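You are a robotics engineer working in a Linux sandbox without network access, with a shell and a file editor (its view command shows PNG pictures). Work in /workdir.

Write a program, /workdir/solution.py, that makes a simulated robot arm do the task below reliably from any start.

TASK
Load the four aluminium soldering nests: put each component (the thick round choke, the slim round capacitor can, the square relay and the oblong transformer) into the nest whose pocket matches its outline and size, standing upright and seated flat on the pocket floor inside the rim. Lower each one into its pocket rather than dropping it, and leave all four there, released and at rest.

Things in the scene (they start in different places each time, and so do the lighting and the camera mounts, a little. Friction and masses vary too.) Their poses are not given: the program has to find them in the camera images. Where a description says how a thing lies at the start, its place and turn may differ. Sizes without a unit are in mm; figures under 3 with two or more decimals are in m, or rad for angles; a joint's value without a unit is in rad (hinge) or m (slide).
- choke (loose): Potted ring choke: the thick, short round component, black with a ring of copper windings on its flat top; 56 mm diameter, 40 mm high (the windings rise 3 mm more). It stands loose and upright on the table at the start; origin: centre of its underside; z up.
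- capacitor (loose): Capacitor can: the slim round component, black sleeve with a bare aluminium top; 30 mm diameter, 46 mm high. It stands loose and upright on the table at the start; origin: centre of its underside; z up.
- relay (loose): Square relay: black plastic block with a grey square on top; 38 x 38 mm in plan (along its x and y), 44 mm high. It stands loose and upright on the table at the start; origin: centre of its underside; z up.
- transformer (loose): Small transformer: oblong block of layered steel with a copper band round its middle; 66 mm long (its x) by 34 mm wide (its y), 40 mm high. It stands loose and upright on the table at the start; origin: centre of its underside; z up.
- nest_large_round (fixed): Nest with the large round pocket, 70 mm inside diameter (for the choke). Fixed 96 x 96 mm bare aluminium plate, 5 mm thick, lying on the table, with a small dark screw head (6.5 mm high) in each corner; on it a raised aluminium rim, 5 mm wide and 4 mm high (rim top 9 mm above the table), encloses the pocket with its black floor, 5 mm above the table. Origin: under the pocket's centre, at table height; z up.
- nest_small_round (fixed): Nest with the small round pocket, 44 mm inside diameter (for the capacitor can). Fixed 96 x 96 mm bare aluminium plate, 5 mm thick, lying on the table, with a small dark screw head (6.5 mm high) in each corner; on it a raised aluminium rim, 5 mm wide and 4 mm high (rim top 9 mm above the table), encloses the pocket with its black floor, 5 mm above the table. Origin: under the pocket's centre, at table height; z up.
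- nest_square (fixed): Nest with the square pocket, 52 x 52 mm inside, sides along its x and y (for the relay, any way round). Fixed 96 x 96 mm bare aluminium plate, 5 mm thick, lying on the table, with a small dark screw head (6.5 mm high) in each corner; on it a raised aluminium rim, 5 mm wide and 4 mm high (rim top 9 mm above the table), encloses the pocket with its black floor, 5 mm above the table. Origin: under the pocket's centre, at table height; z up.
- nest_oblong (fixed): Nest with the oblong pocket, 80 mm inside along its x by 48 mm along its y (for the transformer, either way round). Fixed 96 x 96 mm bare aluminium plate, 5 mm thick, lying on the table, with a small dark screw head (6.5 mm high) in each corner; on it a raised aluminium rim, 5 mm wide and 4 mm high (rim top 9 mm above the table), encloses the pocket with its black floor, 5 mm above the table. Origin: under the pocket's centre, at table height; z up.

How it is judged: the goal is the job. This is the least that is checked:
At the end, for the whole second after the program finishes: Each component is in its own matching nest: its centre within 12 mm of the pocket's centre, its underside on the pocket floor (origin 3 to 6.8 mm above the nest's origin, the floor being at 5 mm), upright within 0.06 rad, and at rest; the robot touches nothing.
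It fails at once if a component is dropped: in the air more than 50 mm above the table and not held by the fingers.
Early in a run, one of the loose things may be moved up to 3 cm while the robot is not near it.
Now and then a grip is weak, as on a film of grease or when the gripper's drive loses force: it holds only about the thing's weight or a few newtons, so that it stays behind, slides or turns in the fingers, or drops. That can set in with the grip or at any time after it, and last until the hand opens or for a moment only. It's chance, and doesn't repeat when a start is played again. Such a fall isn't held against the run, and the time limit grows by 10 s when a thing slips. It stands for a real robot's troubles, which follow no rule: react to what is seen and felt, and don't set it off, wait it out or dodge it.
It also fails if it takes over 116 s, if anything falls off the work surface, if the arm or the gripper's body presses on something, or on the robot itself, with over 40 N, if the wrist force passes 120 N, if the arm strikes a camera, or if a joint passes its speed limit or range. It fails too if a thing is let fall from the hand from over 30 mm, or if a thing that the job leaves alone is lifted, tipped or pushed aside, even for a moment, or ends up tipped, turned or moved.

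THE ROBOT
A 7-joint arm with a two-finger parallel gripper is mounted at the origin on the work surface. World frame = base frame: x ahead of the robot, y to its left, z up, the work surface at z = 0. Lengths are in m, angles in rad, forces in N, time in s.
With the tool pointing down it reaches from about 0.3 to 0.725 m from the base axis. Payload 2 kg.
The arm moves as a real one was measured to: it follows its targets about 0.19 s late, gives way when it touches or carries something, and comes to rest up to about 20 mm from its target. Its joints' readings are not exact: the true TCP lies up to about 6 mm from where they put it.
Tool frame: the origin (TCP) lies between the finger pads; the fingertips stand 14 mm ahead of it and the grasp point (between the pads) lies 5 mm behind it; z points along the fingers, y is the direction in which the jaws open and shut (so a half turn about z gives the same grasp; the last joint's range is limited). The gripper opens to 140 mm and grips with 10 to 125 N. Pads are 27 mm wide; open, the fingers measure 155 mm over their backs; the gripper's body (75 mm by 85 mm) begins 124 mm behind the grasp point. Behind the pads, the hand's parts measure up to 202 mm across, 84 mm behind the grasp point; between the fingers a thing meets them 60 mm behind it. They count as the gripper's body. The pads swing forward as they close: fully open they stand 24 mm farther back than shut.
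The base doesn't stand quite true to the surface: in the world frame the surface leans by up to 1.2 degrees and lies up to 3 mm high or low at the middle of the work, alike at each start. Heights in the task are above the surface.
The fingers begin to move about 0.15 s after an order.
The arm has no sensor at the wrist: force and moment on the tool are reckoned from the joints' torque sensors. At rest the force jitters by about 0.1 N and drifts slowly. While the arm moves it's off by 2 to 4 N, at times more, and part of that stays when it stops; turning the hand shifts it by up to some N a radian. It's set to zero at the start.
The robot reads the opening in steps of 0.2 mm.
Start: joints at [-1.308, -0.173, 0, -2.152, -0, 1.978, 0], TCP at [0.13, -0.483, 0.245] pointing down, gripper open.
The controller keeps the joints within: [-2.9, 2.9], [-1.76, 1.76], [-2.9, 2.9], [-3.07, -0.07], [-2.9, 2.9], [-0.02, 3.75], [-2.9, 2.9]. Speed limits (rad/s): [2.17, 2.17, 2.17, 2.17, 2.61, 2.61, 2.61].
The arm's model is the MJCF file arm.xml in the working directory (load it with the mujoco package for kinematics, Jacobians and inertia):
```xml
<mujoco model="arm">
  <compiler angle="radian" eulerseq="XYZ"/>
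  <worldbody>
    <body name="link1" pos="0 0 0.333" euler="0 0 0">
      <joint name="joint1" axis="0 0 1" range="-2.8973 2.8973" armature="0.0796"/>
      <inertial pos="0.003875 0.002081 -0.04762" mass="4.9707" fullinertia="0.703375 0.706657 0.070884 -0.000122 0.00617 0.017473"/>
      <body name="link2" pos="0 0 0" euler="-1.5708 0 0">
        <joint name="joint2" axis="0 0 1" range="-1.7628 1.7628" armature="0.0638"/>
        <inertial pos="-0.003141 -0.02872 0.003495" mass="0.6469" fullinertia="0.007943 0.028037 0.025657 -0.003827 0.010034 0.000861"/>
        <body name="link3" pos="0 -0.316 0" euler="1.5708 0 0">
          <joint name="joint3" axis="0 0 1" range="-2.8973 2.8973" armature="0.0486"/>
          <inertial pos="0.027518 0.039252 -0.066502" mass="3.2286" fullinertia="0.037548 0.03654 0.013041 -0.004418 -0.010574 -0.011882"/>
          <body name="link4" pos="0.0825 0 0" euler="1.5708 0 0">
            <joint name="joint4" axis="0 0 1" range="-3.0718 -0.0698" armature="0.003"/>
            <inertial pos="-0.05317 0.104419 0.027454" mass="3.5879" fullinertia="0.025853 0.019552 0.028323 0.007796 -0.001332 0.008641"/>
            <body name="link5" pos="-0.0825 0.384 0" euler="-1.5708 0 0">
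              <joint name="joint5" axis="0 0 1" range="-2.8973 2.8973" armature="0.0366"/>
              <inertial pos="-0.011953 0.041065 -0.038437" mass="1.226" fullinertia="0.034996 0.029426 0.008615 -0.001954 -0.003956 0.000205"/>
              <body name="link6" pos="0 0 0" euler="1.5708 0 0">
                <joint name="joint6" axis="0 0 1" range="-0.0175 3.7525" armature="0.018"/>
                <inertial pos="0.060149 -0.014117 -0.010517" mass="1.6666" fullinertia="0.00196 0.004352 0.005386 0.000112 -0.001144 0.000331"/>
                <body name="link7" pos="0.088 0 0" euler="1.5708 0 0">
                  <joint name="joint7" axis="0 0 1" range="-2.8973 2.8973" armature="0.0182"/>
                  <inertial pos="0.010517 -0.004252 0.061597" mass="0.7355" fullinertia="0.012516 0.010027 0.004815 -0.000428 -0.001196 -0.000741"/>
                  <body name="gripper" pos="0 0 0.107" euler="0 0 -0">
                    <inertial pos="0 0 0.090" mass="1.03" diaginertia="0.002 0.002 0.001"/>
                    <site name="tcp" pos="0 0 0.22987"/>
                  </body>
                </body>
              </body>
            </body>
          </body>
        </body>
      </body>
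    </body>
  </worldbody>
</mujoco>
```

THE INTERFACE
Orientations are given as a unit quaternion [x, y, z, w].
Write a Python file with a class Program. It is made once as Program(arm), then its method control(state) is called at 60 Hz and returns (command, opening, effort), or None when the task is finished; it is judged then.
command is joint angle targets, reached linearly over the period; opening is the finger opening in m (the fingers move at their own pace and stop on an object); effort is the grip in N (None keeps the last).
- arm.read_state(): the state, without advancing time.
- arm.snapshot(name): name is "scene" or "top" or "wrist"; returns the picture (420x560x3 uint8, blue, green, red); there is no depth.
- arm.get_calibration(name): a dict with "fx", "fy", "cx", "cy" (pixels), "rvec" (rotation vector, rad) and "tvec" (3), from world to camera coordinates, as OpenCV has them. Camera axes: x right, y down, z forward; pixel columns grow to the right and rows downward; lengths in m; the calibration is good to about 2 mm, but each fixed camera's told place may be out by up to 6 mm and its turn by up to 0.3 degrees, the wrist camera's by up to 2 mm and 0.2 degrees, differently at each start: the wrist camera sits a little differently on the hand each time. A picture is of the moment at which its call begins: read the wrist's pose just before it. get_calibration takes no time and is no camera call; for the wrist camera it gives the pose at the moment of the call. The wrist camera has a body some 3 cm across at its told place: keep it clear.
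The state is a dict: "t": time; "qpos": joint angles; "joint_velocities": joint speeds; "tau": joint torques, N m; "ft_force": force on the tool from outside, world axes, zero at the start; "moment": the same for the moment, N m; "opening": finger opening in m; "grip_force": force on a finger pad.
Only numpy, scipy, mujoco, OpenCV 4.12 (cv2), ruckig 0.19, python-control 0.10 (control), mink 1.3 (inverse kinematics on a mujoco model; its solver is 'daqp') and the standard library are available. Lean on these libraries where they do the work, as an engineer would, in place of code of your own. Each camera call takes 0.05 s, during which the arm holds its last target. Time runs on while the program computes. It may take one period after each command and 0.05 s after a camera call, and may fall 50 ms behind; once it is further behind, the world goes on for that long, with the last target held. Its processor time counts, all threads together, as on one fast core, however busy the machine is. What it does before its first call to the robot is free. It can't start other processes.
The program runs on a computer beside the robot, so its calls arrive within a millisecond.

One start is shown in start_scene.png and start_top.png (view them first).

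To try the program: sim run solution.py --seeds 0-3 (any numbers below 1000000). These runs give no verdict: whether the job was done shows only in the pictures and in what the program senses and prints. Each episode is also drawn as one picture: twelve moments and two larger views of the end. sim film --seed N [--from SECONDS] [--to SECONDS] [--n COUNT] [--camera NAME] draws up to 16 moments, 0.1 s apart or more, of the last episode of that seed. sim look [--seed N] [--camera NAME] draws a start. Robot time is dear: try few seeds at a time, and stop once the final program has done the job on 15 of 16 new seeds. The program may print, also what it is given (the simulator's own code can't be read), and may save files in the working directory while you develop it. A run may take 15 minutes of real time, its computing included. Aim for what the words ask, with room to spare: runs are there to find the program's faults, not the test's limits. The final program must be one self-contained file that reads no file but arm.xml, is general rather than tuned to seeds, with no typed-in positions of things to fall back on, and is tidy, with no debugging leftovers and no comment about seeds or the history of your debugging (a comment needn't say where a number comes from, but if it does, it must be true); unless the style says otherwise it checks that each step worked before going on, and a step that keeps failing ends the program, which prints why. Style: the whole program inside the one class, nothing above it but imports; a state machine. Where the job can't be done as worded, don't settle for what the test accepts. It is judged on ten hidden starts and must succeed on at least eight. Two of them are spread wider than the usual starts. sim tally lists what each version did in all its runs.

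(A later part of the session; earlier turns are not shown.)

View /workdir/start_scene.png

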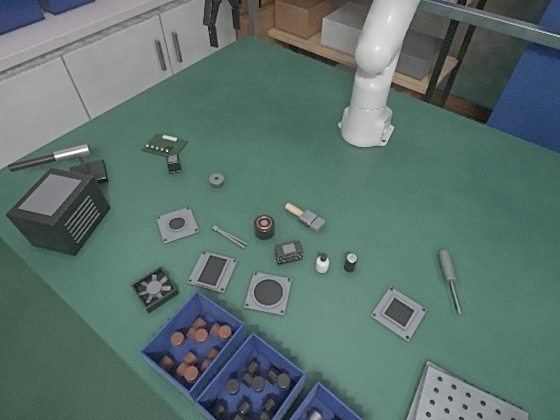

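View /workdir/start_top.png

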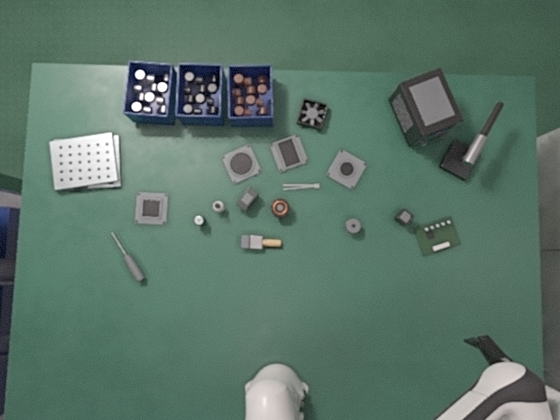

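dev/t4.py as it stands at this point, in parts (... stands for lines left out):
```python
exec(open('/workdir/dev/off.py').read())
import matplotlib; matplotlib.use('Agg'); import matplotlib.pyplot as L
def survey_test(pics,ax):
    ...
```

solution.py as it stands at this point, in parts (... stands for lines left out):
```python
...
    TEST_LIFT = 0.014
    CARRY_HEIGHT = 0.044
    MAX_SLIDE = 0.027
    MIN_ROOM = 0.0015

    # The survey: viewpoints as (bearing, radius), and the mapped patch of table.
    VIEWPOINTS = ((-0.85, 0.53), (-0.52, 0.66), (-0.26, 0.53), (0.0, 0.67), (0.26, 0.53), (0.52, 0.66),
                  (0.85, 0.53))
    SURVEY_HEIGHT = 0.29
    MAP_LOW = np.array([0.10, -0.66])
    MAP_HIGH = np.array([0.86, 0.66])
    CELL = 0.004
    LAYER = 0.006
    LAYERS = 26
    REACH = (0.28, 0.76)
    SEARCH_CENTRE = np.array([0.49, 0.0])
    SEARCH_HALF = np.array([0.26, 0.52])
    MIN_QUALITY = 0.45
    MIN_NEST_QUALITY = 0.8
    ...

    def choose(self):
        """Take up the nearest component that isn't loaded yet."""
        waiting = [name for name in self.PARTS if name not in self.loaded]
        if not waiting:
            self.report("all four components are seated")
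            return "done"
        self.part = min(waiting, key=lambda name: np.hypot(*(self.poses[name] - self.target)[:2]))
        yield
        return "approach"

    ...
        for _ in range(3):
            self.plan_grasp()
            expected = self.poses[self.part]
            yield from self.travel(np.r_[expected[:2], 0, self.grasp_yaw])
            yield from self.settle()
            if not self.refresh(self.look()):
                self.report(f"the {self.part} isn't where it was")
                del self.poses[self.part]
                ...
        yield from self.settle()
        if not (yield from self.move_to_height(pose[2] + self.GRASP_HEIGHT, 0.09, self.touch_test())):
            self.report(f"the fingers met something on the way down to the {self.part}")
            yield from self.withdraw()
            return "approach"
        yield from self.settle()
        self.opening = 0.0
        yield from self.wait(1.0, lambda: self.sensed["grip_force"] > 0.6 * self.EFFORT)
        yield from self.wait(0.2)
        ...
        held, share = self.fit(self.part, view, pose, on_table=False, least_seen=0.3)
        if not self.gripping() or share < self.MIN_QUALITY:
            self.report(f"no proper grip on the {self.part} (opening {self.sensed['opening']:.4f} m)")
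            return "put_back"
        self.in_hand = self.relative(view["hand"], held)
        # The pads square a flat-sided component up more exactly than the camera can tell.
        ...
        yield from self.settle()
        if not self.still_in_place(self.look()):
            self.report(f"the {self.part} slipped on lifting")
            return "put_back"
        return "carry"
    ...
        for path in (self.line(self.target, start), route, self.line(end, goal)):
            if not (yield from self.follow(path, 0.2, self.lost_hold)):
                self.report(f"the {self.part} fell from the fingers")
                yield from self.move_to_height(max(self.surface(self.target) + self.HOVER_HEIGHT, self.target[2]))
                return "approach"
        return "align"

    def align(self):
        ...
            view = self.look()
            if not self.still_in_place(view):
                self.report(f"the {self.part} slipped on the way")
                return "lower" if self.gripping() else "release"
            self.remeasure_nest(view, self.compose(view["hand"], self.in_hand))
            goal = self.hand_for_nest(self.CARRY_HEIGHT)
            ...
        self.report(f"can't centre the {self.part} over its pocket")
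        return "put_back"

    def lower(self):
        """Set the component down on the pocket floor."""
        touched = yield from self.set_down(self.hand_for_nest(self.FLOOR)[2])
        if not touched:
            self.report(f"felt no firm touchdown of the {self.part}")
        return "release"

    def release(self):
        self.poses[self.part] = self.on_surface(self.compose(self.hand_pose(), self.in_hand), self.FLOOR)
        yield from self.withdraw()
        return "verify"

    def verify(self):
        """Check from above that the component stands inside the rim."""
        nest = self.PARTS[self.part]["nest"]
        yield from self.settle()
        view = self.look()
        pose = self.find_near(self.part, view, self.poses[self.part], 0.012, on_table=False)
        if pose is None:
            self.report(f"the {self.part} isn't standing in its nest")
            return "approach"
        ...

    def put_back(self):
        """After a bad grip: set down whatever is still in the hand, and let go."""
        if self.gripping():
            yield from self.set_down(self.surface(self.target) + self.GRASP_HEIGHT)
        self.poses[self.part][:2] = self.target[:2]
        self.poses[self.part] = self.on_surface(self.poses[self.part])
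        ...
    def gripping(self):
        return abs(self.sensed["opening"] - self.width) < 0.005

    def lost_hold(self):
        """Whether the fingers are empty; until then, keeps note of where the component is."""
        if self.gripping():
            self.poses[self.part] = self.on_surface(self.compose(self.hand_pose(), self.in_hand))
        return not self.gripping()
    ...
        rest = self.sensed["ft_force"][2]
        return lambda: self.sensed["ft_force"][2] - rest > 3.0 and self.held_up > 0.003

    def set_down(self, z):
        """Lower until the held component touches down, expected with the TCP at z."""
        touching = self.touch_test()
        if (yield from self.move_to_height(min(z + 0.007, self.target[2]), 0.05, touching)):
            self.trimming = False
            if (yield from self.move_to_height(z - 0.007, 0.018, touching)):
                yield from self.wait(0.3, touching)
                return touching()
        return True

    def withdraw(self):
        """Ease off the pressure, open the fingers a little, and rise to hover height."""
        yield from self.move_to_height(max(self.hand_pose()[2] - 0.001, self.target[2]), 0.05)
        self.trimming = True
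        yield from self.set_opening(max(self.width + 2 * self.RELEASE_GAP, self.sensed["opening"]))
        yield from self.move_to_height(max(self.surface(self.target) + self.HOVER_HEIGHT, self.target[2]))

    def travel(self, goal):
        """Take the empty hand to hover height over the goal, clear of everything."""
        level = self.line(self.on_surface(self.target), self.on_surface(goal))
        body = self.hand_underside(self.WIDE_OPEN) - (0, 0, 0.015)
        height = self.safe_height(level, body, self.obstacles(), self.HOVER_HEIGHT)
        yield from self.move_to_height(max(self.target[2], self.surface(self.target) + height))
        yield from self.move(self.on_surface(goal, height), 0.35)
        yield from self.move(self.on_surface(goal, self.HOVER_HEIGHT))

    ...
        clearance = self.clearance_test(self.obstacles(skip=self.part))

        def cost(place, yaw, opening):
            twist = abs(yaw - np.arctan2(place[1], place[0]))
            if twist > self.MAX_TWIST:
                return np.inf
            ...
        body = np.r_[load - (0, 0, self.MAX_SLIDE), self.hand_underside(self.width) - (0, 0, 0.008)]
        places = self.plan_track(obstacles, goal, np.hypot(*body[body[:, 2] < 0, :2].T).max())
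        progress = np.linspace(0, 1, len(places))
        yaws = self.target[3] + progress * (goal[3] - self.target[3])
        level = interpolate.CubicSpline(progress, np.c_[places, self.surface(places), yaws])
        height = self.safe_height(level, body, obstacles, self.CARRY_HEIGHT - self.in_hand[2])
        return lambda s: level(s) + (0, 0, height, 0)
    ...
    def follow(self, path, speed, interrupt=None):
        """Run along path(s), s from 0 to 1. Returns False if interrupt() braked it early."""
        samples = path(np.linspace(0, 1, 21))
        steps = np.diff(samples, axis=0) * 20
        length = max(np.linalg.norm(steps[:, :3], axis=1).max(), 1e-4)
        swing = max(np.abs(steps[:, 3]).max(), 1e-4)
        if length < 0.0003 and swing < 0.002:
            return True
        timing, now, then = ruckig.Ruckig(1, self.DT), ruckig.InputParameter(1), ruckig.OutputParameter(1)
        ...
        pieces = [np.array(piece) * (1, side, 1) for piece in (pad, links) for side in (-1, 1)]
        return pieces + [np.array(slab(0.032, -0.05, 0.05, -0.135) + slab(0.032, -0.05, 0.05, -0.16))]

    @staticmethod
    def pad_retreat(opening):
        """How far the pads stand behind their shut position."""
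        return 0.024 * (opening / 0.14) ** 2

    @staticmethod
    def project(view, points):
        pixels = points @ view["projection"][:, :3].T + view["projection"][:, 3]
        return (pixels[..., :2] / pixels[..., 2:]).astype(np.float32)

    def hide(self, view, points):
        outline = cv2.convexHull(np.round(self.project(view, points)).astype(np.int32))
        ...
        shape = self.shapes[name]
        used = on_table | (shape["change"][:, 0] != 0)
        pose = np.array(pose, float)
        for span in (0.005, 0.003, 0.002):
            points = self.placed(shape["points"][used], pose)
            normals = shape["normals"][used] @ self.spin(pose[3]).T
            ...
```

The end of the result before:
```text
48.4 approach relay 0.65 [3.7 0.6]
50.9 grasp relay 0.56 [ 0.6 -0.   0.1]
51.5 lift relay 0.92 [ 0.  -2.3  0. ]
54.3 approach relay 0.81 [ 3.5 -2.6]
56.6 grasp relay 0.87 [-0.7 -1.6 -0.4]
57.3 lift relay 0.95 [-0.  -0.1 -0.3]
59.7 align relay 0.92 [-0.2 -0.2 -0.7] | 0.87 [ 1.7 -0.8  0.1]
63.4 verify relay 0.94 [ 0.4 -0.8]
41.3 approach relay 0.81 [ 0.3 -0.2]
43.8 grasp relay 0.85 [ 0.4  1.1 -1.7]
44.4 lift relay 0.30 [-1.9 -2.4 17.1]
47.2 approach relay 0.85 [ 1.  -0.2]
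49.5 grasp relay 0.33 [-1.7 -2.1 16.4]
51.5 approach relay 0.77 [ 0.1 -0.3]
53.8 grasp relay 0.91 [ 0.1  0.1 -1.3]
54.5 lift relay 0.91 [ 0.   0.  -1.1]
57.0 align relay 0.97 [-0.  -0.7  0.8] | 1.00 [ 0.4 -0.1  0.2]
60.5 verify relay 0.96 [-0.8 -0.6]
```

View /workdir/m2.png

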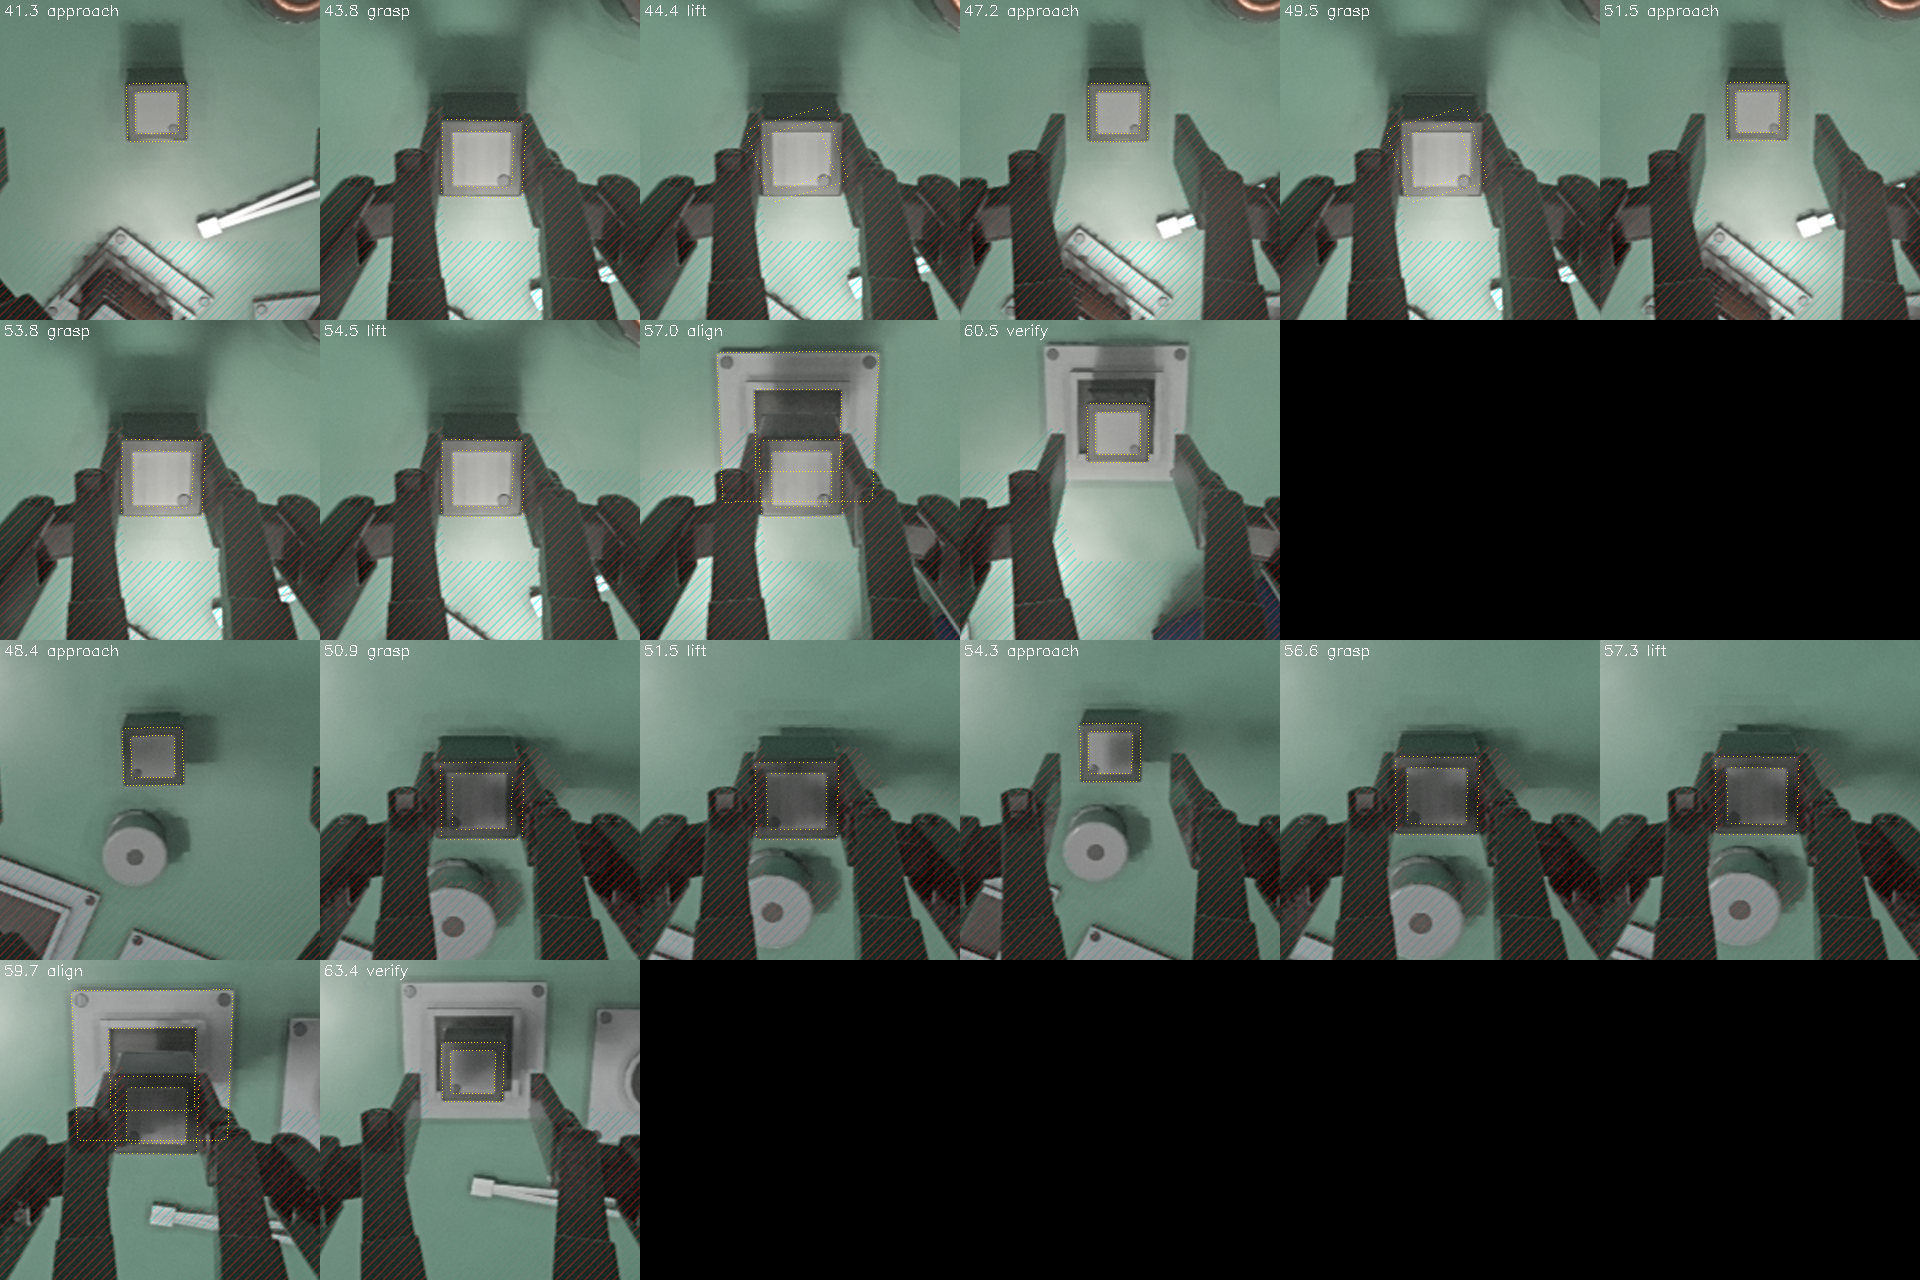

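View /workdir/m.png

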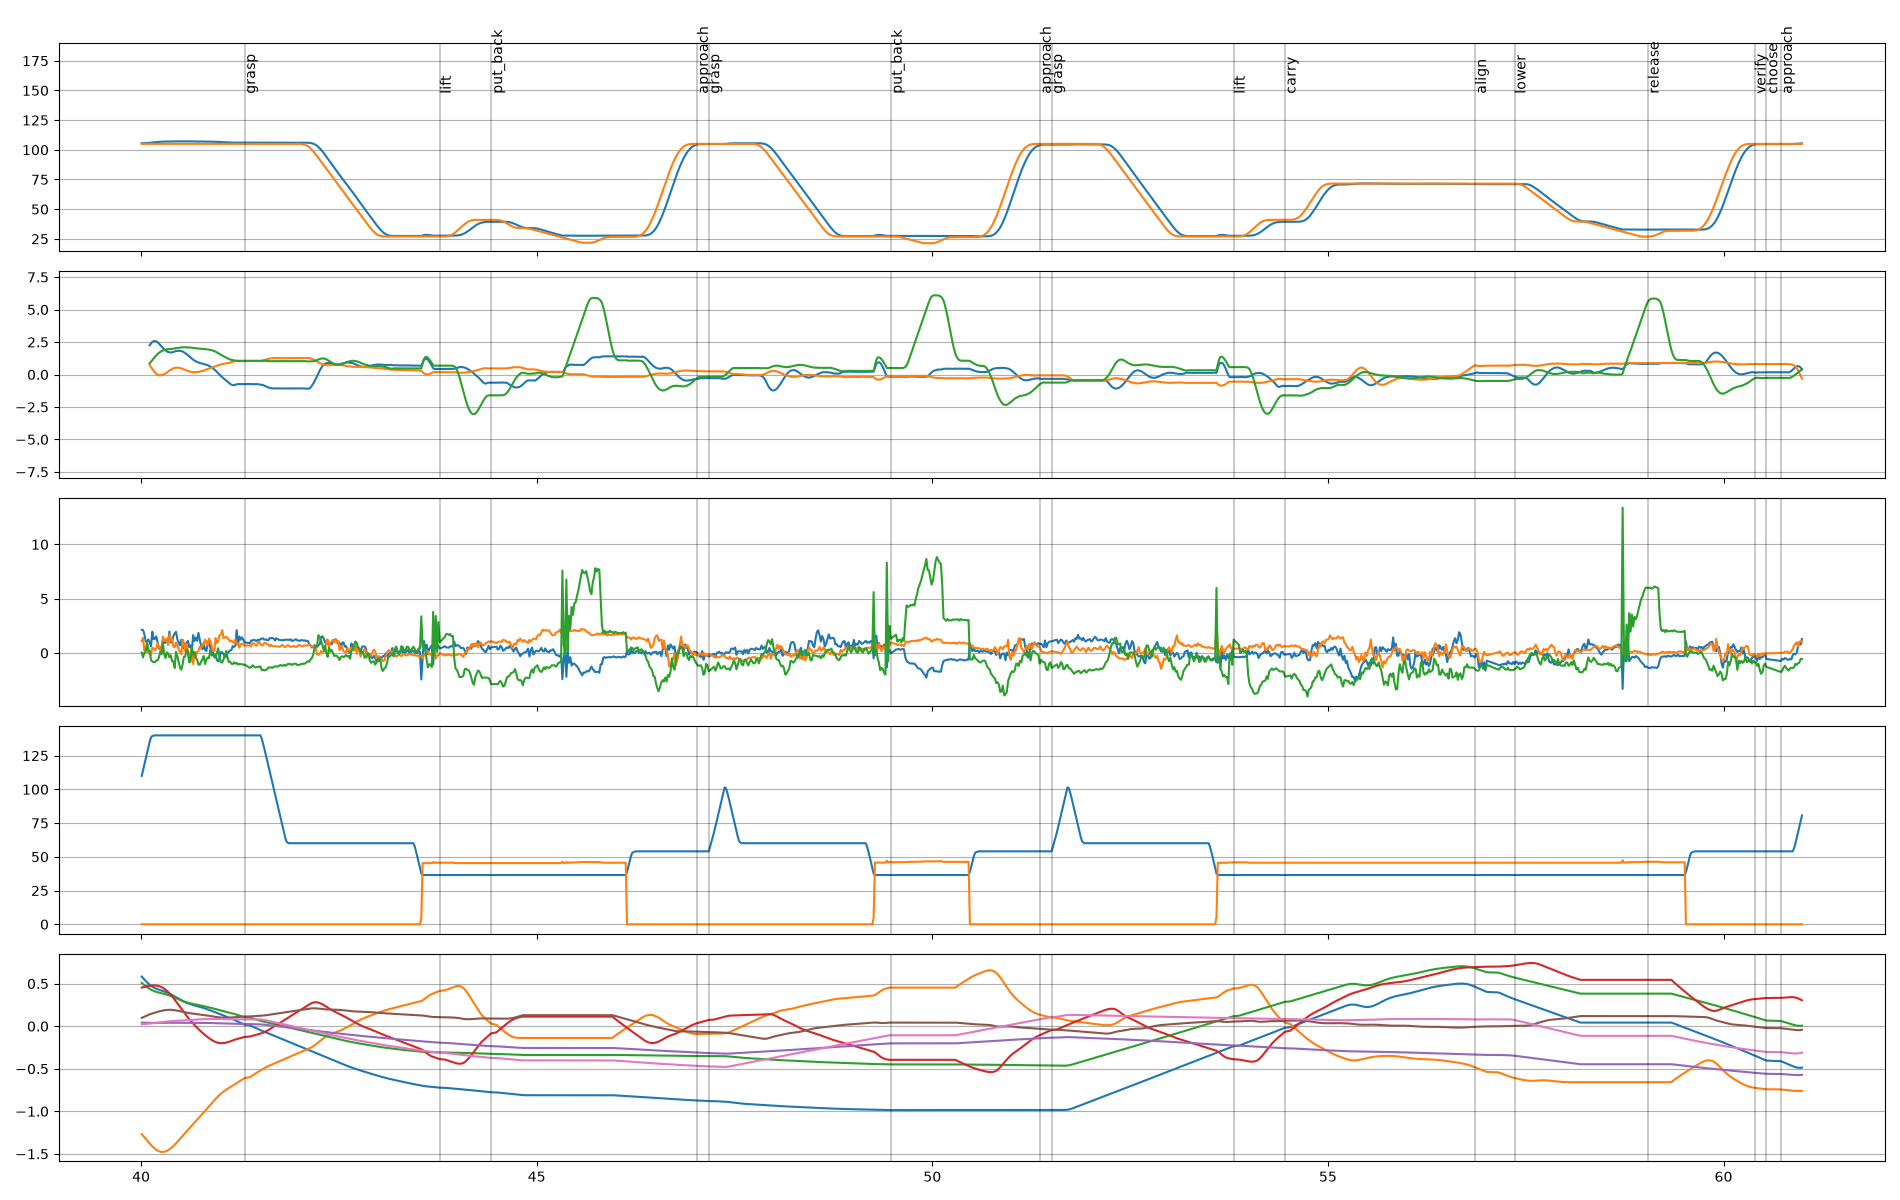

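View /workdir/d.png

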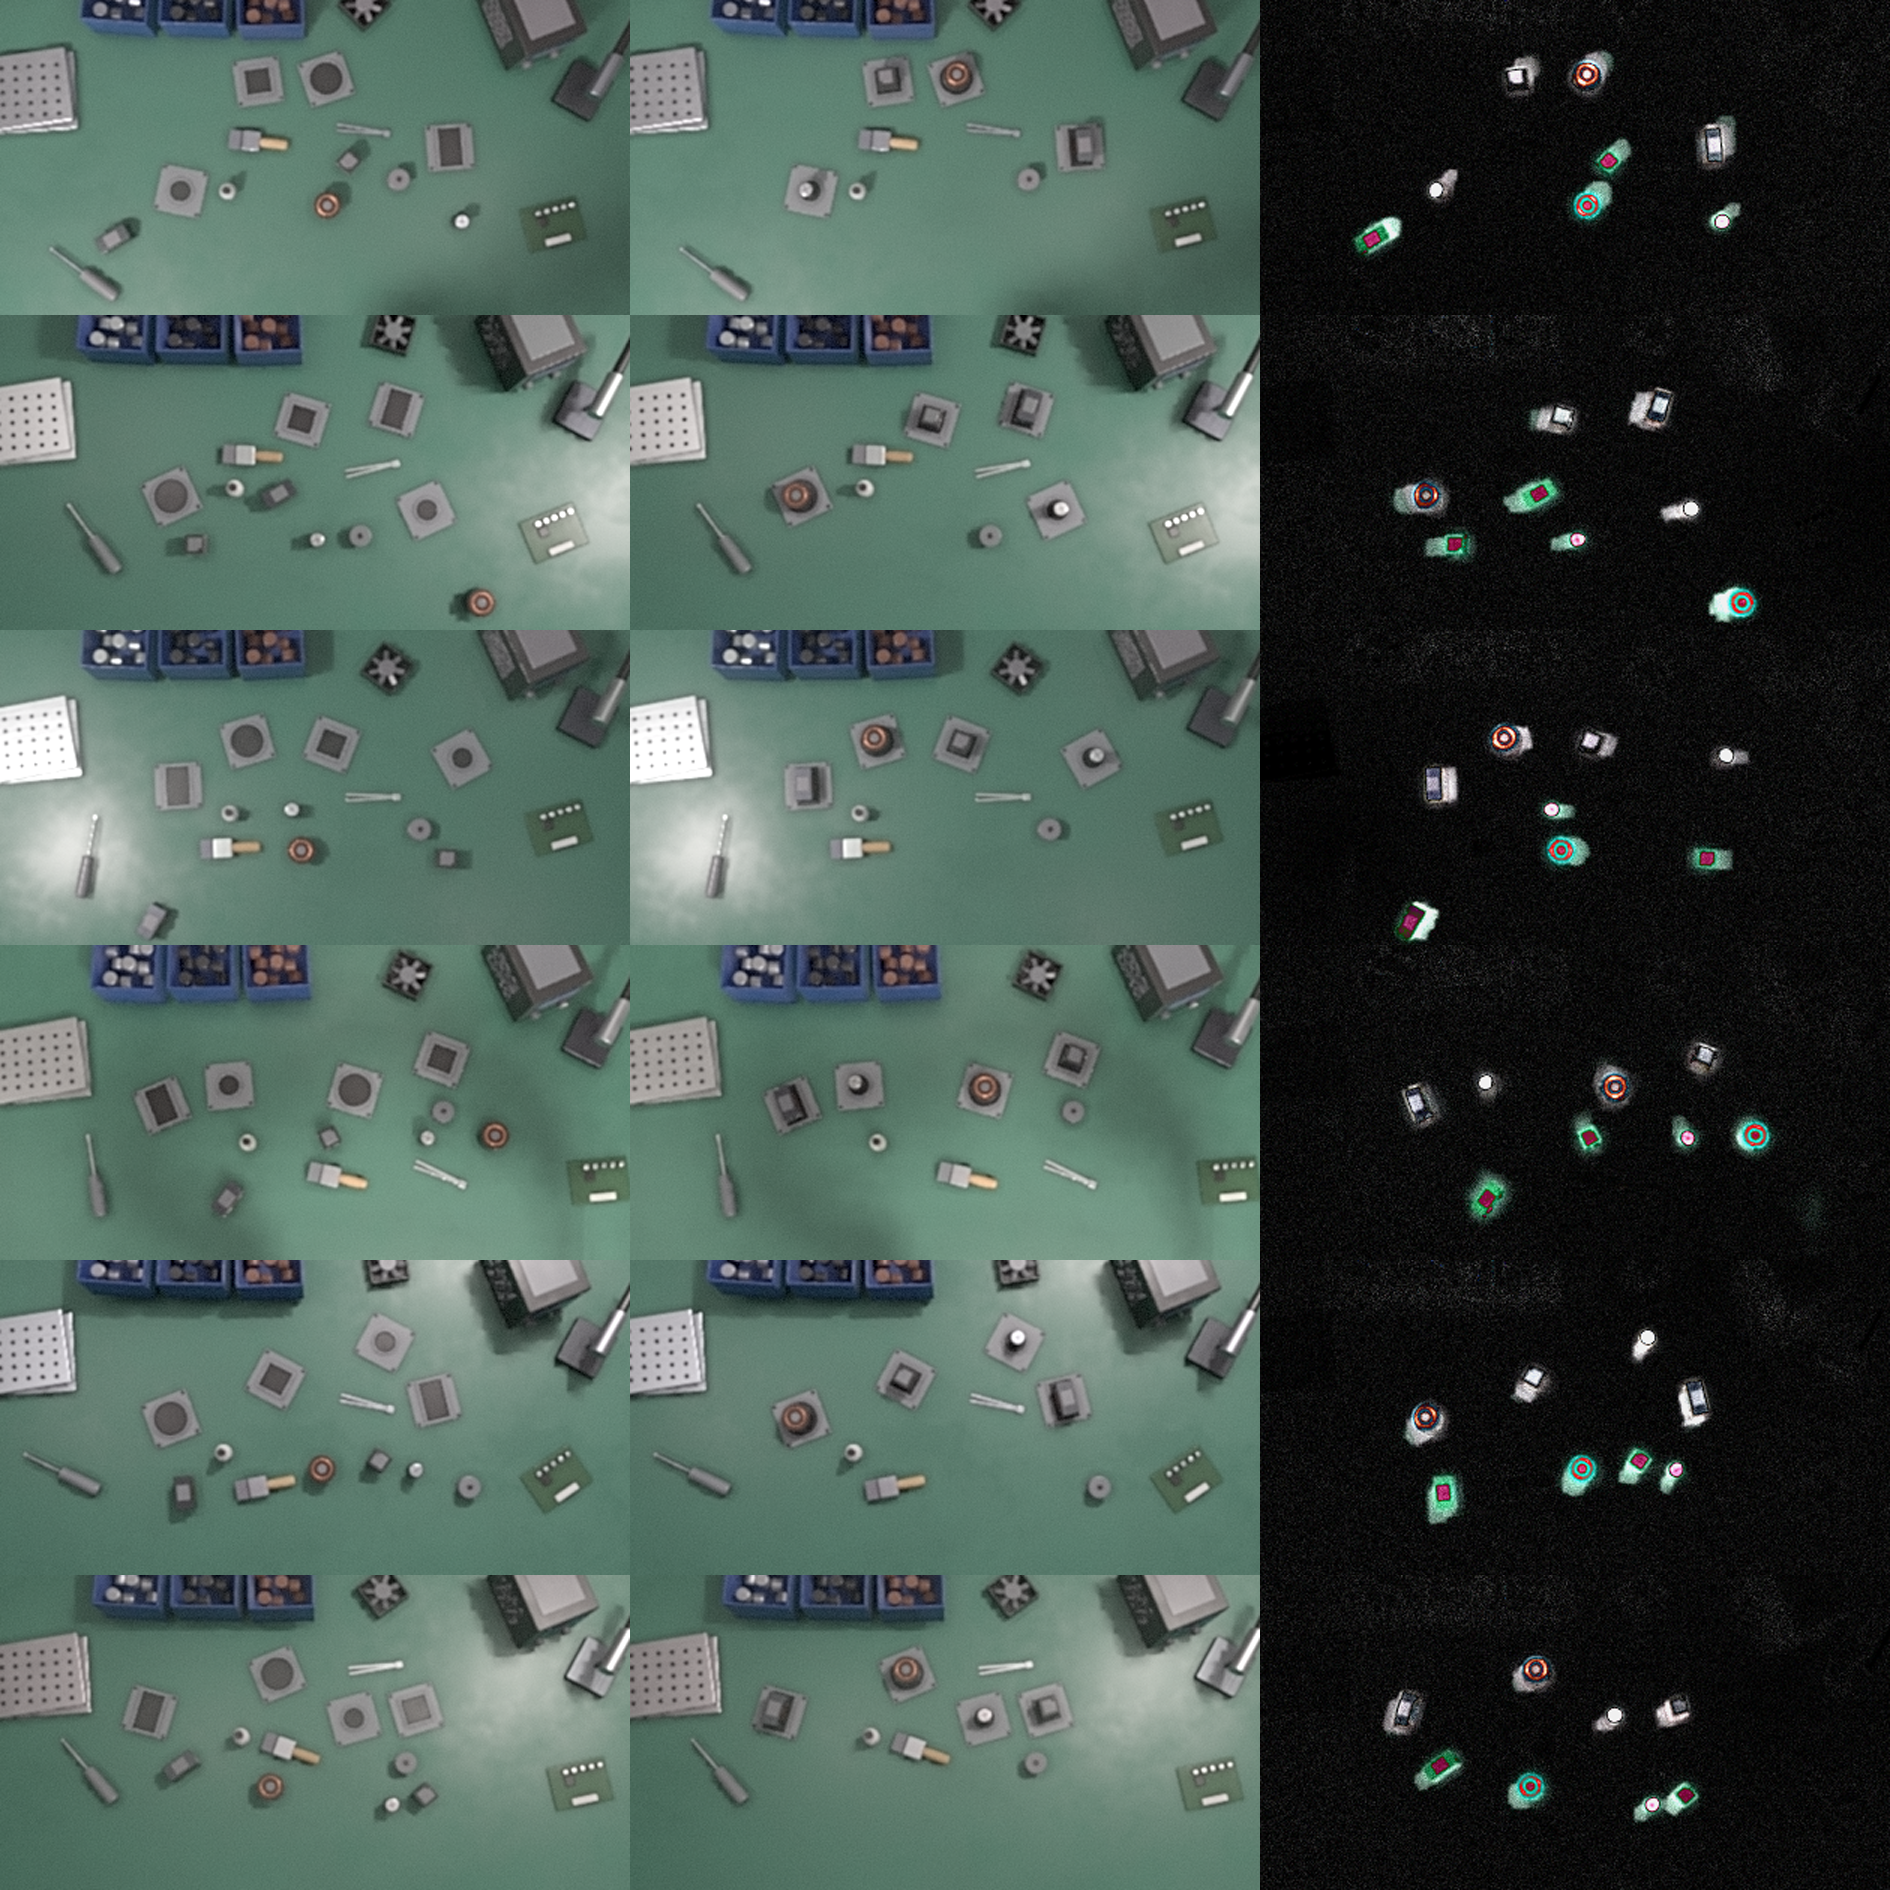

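```bash
cd /workdir; python - <<'E'
exec(open('dev/ed.py').read())
rep('for span in (0.005, 0.003, 0.002):','''# A component's edges lie close together: a long reach would mistake one for the next.
        for span in (0.003 if name in self.PARTS else 0.005, 0.003, 0.002):''')
rep('''((-0.85, 0.53), (-0.52, 0.66), (-0.26, 0.53), (0.0, 0.67), (0.26, 0.53), (0.52, 0.66),
                  (0.85, 0.53))''','''((-0.9, 0.53), (-0.54, 0.66), (-0.28, 0.53), (0.0, 0.67), (0.28, 0.53), (0.54, 0.66),
                  (0.9, 0.53))''')
rep('np.array([0.10, -0.66])','np.array([0.02, -0.70])');rep('np.array([0.86, 0.66])','np.array([0.86, 0.70])')
rep('np.array([0.49, 0.0])','np.array([0.43, 0.0])');rep('np.array([0.26, 0.52])','np.array([0.33, 0.60])')
rep('''            yield from self.travel(np.r_[expected[:2], 0, self.grasp_yaw])
''','''            yield from self.travel(np.r_[expected[:2], 0, self.grasp_yaw])
            yield from self.set_opening(self.WIDE_OPEN)
''')
rep('''        self.part = min(waiting, key=lambda name: np.hypot(*(self.poses[name] - self.target)[:2]))
        yield
''','''        self.part = min(waiting, key=lambda name: np.hypot(*(self.poses[name] - self.target)[:2]))
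''')
rep('''        waiting = [name for name in self.PARTS if name not in self.loaded]
''','''        yield
        waiting = [name for name in self.PARTS if name not in self.loaded]
''')
rep('''                yield from self.move_to_height(max(self.surface(self.target) + self.HOVER_HEIGHT, self.target[2]))
                return "approach"
''','''                return "put_back"
''')
rep('return "lower" if self.gripping() else "release"','return "put_back"')
between('    def lower(self)','    def verify','''    def lower(self):
        """Set the component down, and check by the hand's height that it reached the floor."""
        floor = self.hand_for_nest(self.FLOOR)[2]
        yield from self.set_down(floor)
        high = self.hand_pose()[2] - floor
        if self.gripping() and abs(high) < self.SEATING_TOLERANCE:
            return "release"
        self.report(f"the {self.part} slipped or caught the rim (hand {high * 1000:+.1f} mm off its height)")
        self.poses[self.part] = self.on_surface(self.target)
        yield from self.withdraw()
        return "approach"

    def release(self):
        """Let go of the seated component and rise clear of it."""
        self.poses[self.part] = self.on_surface(self.compose(self.hand_pose(), self.in_hand), self.FLOOR)
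        yield from self.withdraw()
        return "verify"

''')
rep('''    MIN_ROOM = 0.0015
''','''    SEATING_TOLERANCE = 0.0028
    MIN_ROOM = 0.002
''')
between('        if self.gripping():\n            yield from self.set_down','        yield from self.withdraw()\n        return "approach"\n\n    # ---','''        yield from self.wait(0.3, self.hand_empty)
        if not self.hand_empty():
            yield from self.set_down(self.surface(self.target) + self.GRASP_HEIGHT)
            self.poses[self.part] = self.on_surface(self.target)
''')
rep('''    def lost_hold(self):
        """Whether the fingers are empty;''','''    def hand_empty(self):
        return self.sensed["opening"] < 0.010

    def lost_hold(self):
        """Whether the grip is gone;''')
between('    def set_down','    def travel','''    def set_down(self, z):
        """Lower until the held component touches down, expected with the TCP at z."""
        touching = self.touch_test()

        def stop():
            return touching() or self.hand_empty()
        if (yield from self.move_to_height(min(z + 0.007, self.target[2]), 0.05, stop)):
            self.trimming = False
            yield from self.move_to_height(z - 0.007, 0.018, stop)
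        yield from self.wait(0.15)

    def withdraw(self):
        """Ease off any pressure, open the fingers a little, and rise to hover height."""
        yield from self.move_to_height(max(self.hand_pose()[2] - 0.001, self.target[2]), 0.05)
        self.trimming = True
        if not self.hand_empty():
            yield from self.set_opening(max(self.width + 2 * self.RELEASE_GAP, self.sensed["opening"]))
        yield from self.move_to_height(max(self.surface(self.target) + self.HOVER_HEIGHT, self.target[2]))

''')
rep('level = self.line(self.on_surface(self.target), self.on_surface(goal))','level = self.arc(self.on_surface(self.target), self.on_surface(goal))')
rep('yield from self.move(self.on_surface(goal, height), 0.35)','yield from self.follow(self.arc(self.target, self.on_surface(goal, height)), 0.35)')
s+='''
    def arc(self, start, goal):
        """A path that goes round the base instead of cutting close past it."""
        polar = self.line(*([np.hypot(*pose[:2]), self.bearing(pose), *pose[2:]] for pose in (start, goal)))

        def path(s):
            radius, bearing, z, yaw = polar(s).T
            return np.c_[radius * np.cos(bearing), radius * np.sin(bearing), z, yaw]
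        return path
'''
rep('''    @staticmethod
    def spin(''','''    @staticmethod
    def bearing(place):
        return np.arctan2(place[..., 1], place[..., 0])

    @staticmethod
    def spin(''')
rep('abs(yaw - np.arctan2(place[1], place[0]))','abs(yaw - self.bearing(place))')
rep('''        yaws = self.target[3] + progress * (goal[3] - self.target[3])
''','''        twists = [pose[3] - self.bearing(pose) for pose in (self.target, goal)]
        yaws = self.bearing(places) + np.interp(progress, (0, 1), twists)
''')
between('        steps = np.diff(samples','        if length <','''        bearings = self.bearing(samples)
        length = max(20 * np.linalg.norm(np.diff(samples[:, :3], axis=0), axis=1).max(), 1e-4)
        swing = max(20 * np.abs(np.diff([bearings, samples[:, 3] - bearings])).max(), 1e-4)
''')
save()
E
cat > dev/reg.py <<'E'
exec(open('/workdir/dev/off.py').read())
from collections import defaultdict
D=defaultdict(list)
for f in sys.argv[1:] or sorted(glob.glob('data/r_*')):
    l,pics=pickle.load(open(f,'rb'));pr=P(Stub(pics[0]));ih=None
    for p in pics:
        g=p['tag']
        if p['name']!='wrist' or g['state'] in('survey','choose'):continue
        pr.arm.p=p;v=pr.look();n=g['part'];st=g['state'];d=0
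        if st=='grasp':
            h,q=pr.fit(n,v,g['poses'][n],False,.3);ih=pr.relative(v['hand'],h);ih[3]-=pr.wrap(ih[3],np.pi/2);d=np.hypot(*(h-g['poses'][n])[:2])
        elif st in('lift','align'):
            e=pr.compose(v['hand'],ih);h,q=pr.fit(n,v,e,False,.3);d=np.hypot(*(h-e)[:2])
        elif n in g['poses']:
            q,h=pr.candidates(n,[v],g['poses'][n],.042 if st=='approach' else .012,.0015,2,on_table=st=='approach')[0]
        D[n,st].append((q,d*1e3))
        if q<.6 or d>.0015:print(f,'%.1f'%p['st']['t'],n,st,'%.2f %.1f'%(q,d*1e3))
    H=[]
    for a,b in zip(l,l[1:]):
        if a['state']=='lower' and b['state']!='lower':
            ih=[p['tag']['in_hand'] for p in pics if p['st']['t']<a['t']][-1];H.append(1e3*(a['p'][2]+ih[2]-pr.surface(a['p'])-.005))
    print(f,'touch',np.round(H,1),'dips',[round(x['t'],1) for x in l if x['state'] in('lift','carry','align','lower') and x['grip_force']<30][::8])
for k in sorted(D):a=np.array(D[k]);print(k,len(a),'q min %.2f med %.2f  d max %.1f'%(a[:,0].min(),np.median(a[:,0]),a[:,1].max()))
E
python dev/reg.py; python dev/t4.py data/r_4208209063.pk data/r_4208348166.pk data/r_4291231634.pk data/r_4208723909.pk
```

View /workdir/m.png

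```text
data/r_3809874146.pk 16.7 relay align 0.92 2.4
data/r_3809874146.pk 18.9 relay approach 0.40 0.0
data/r_3809874146.pk touch [-0.   0.3  0.7  0.4] dips [13.2]
data/r_4029478286.pk touch [ 4.   0.1 -0.5  0.2] dips []
data/r_4029507395.pk touch [ 0.6 -1.9  2.8 -0. ] dips [23.9, 24.0, 24.2, 24.3, 24.4, 24.6, 24.7, 24.8, 25.0, 25.1, 25.2, 25.4, 25.5, 25.6, 25.8, 25.9, 26.0, 26.2, 26.3, 26.4, 26.6, 26.7, 26.8, 27.0, 27.1, 27.2, 27.4, 27.5, 27.6, 27.8, 28.0, 28.1, 28.2, 28.4, 28.5, 28.6, 28.8, 28.9, 29.0, 29.2, 29.3, 29.4, 29.6, 29.7, 35.2, 35.3, 35.5]
data/r_4029664604.pk touch [] dips []
data/r_4029779996.pk touch [] dips []
data/r_4061701722.pk touch [-0.1  0.1 -4.2  3.5] dips [35.3, 35.5, 35.6, 35.7, 35.9, 36.0, 36.2, 36.3, 36.5, 36.6, 36.7, 36.9, 37.0, 37.1, 37.2, 37.4, 37.5, 37.6, 37.8, 37.9, 38.1, 38.2, 38.4, 38.5, 38.6, 38.8, 38.9, 39.0, 39.2, 39.3, 39.4, 39.6, 39.7, 39.8, 40.0, 40.1, 40.2]
data/r_4062286527.pk touch [] dips []
data/r_4208209063.pk 30.9 capacitor grasp 0.95 2.2
data/r_4208209063.pk 43.7 choke grasp 0.86 1.8
data/r_4208209063.pk 58.1 relay grasp 0.93 2.0
data/r_4208209063.pk touch [0.4 0.2 0.4 0.5] dips []
data/r_4208218894.pk 31.2 transformer align 0.66 1.8
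data/r_4208218894.pk 50.8 choke grasp 0.84 1.7
data/r_4208218894.pk touch [-0.1  0.5 -0.   0.2] dips []
data/r_4208348166.pk touch [ 0.1  0.1 -0.   0.4] dips []
data/r_4208723909.pk touch [ 0.8  0.3  0.2 -0.3] dips []
data/r_4291231634.pk touch [-0.2  0.1  0.2  0.5] dips []
data/r_4293693496.pk 16.5 transformer grasp 0.58 2.5
data/r_4293693496.pk 27.5 choke grasp 0.93 2.6
data/r_4293693496.pk 39.5 capacitor grasp 1.00 1.6
data/r_4293693496.pk 50.9 relay grasp 0.56 0.6
data/r_4293693496.pk 51.5 relay lift 0.57 0.0
data/r_4293693496.pk 56.6 relay grasp 0.90 1.8
data/r_4293693496.pk touch [ 0.6  0.2 -0.   0.1] dips []
('capacitor', 'align') 10 q min 0.95 med 1.00  d max 0.4
('capacitor', 'approach') 10 q min 0.93 med 1.00  d max 0.0
('capacitor', 'grasp') 10 q min 0.95 med 1.00  d max 2.2
('capacitor', 'lift') 10 q min 0.95 med 1.00  d max 0.1
('capacitor', 'verify') 10 q min 0.97 med 1.00  d max 0.0
('choke', 'align') 10 q min 0.70 med 0.92  d max 1.0
('choke', 'approach') 11 q min 0.70 med 0.74  d max 0.0
('choke', 'grasp') 10 q min 0.78 med 0.85  d max 2.6
('choke', 'lift') 10 q min 0.78 med 0.85  d max 1.2
('choke', 'verify') 10 q min 0.88 med 1.00  d max 0.0
('relay', 'align') 11 q min 0.92 med 0.97  d max 2.4
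('relay', 'approach') 14 q min 0.40 med 0.82  d max 0.0
('relay', 'grasp') 14 q min 0.56 med 0.93  d max 2.0
('relay', 'lift') 13 q min 0.57 med 0.94  d max 0.5
('relay', 'verify') 10 q min 0.92 med 0.96  d max 0.0
('transformer', 'align') 10 q min 0.66 med 0.75  d max 1.8
('transformer', 'approach') 10 q min 0.67 med 0.87  d max 0.0
('transformer', 'grasp') 10 q min 0.58 med 0.83  d max 2.5
('transformer', 'lift') 10 q min 0.72 med 0.79  d max 0.4
('transformer', 'verify') 10 q min 0.65 med 0.74  d max 0.0
   choke 0.69 (444 -28) 0.24 (544 -66) 0.23 (535 -58) 0.21 (351 401)
   transformer 0.77 (353 410) 0.53 (538 -68) 0.45 (362 396) 0.43 (616 498)
   relay 0.82 (536 -68) 0.39 (363 395) 0.38 (346 421) 0.35 (356 407)
   capacitor 1.00 (420 -299) 0.41 (595 490) 0.34 (356 405) 0.33 (538 -69)
   nest_large_round 0.97 (711 -18) 0.68 (701 123) 0.68 (574 -279) 0.63 (468 275)
   nest_small_round 0.99 (468 275) 0.77 (576 -278) 0.73 (711 -17) 0.72 (702 124)
   nest_square 0.99 (701 123) 0.70 (711 -18) 0.66 (467 275) 0.63 (574 -279)
   nest_oblong 0.96 (574 -279) 0.76 (702 124) 0.61 (712 -16) 0.60 (467 275)
choke 0.044 0.011 0.056 0.00 0.26 cpu 0.02 0.02
transformer 0.044 0.011 0.034 -1.00 0.10 cpu 0.01 0.02
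relay 0.044 0.011 0.038 -0.72 0.18 cpu 0.01 0.02
capacitor 0.044 0.011 0.03 -0.52 -0.52 cpu 0.02 0.02
cpu 2.216980919 0.287433611
   choke 0.69 (431 40) 0.22 (421 -241) 0.22 (404 -244) 0.21 (312 321)
   transformer 0.86 (305 320) 0.56 (412 -250) 0.44 (320 314) 0.40 (294 327)
   relay 0.84 (413 -247) 0.46 (308 321) 0.45 (319 314) 0.43 (295 329)
   capacitor 0.97 (514 60) 0.40 (594 493) 0.30 (416 -245) 0.25 (309 320)
   nest_large_round 0.96 (658 154) 0.72 (650 -20) 0.65 (565 297) 0.63 (619 -289)
   nest_small_round 0.98 (619 -289) 0.72 (565 297) 0.71 (658 153) 0.71 (650 -20)
   nest_square 0.99 (650 -19) 0.69 (659 154) 0.66 (566 297) 0.64 (619 -289)
   nest_oblong 0.97 (565 297) 0.71 (650 -20) 0.62 (658 153) 0.59 (619 -289)
choke 0.044 0.011 0.056 0.00 0.00 cpu 0.02 0.02
transformer 0.044 0.011 0.034 -0.54 0.05 cpu 0.01 0.02
relay 0.044 0.011 0.038 -0.09 -0.38 cpu 0.01 0.02
capacitor 0.044 0.011 0.03 0.00 -0.26 cpu 0.02 0.02
cpu 1.4736489529999997 0.32248024
   choke 0.75 (442 -13) 0.29 (379 259) 0.28 (370 258) 0.25 (412 -303)
   transformer 0.79 (374 266) 0.44 (460 -126) 0.41 (616 500) 0.38 (671 -516)
   relay 0.80 (461 -125) 0.51 (376 264) 0.42 (362 262) 0.25 (674 -501)
   capacitor 1.00 (443 -199) 0.39 (378 266) 0.39 (411 72) 0.35 (675 -495)
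   nest_large_round 0.97 (538 298) 0.70 (624 86) 0.64 (588 -239) 0.62 (706 -136)
   nest_small_round 0.99 (705 -137) 0.71 (588 -239) 0.71 (623 86) 0.69 (538 299)
   nest_square 0.98 (624 86) 0.67 (538 299) 0.65 (706 -136) 0.62 (588 -239)
   nest_oblong 0.97 (588 -239) 0.65 (623 86) 0.60 (538 299) 0.59 (705 -137)
choke 0.044 0.011 0.056 -0.52 -0.26 cpu 0.03 0.02
transformer 0.044 0.011 0.034 0.10 0.26 cpu 0.01 0.02
relay 0.044 0.011 0.038 1.02 1.10 cpu 0.01 0.02
capacitor 0.044 0.011 0.03 0.79 0.00 cpu 0.02 0.02
cpu 1.4256873129999992 0.2503194309999994
   choke 0.67 (505 -355) 0.27 (368 201) 0.23 (491 1) 0.23 (379 196)
   transformer 0.85 (377 204) 0.50 (499 -2) 0.41 (616 502) 0.34 (670 -513)
   relay 0.82 (498 -2) 0.44 (375 203) 0.43 (366 210) 0.38 (388 194)
   capacitor 0.99 (496 -200) 0.35 (410 -54) 0.35 (496 -1) 0.35 (596 494)
   nest_large_round 0.97 (598 -55) 0.71 (661 -236) 0.62 (610 207) 0.61 (570 347)
   nest_small_round 0.97 (610 207) 0.72 (663 -239) 0.71 (598 -55) 0.70 (570 347)
   nest_square 0.98 (663 -238) 0.68 (597 -53) 0.63 (610 207) 0.61 (570 347)
   nest_oblong 0.96 (570 347) 0.75 (663 -238) 0.59 (598 -55) 0.58 (610 207)
choke 0.044 0.011 0.056 -0.52 -0.52 cpu 0.02 0.02
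transformer 0.044 0.011 0.034 -0.68 0.39 cpu 0.01 0.02
relay 0.044 0.011 0.038 0.49 -0.37 cpu 0.01 0.02
capacitor 0.044 0.011 0.03 -0.26 0.00 cpu 0.02 0.02
cpu 1.9880240170000008 0.2890237849999995
```

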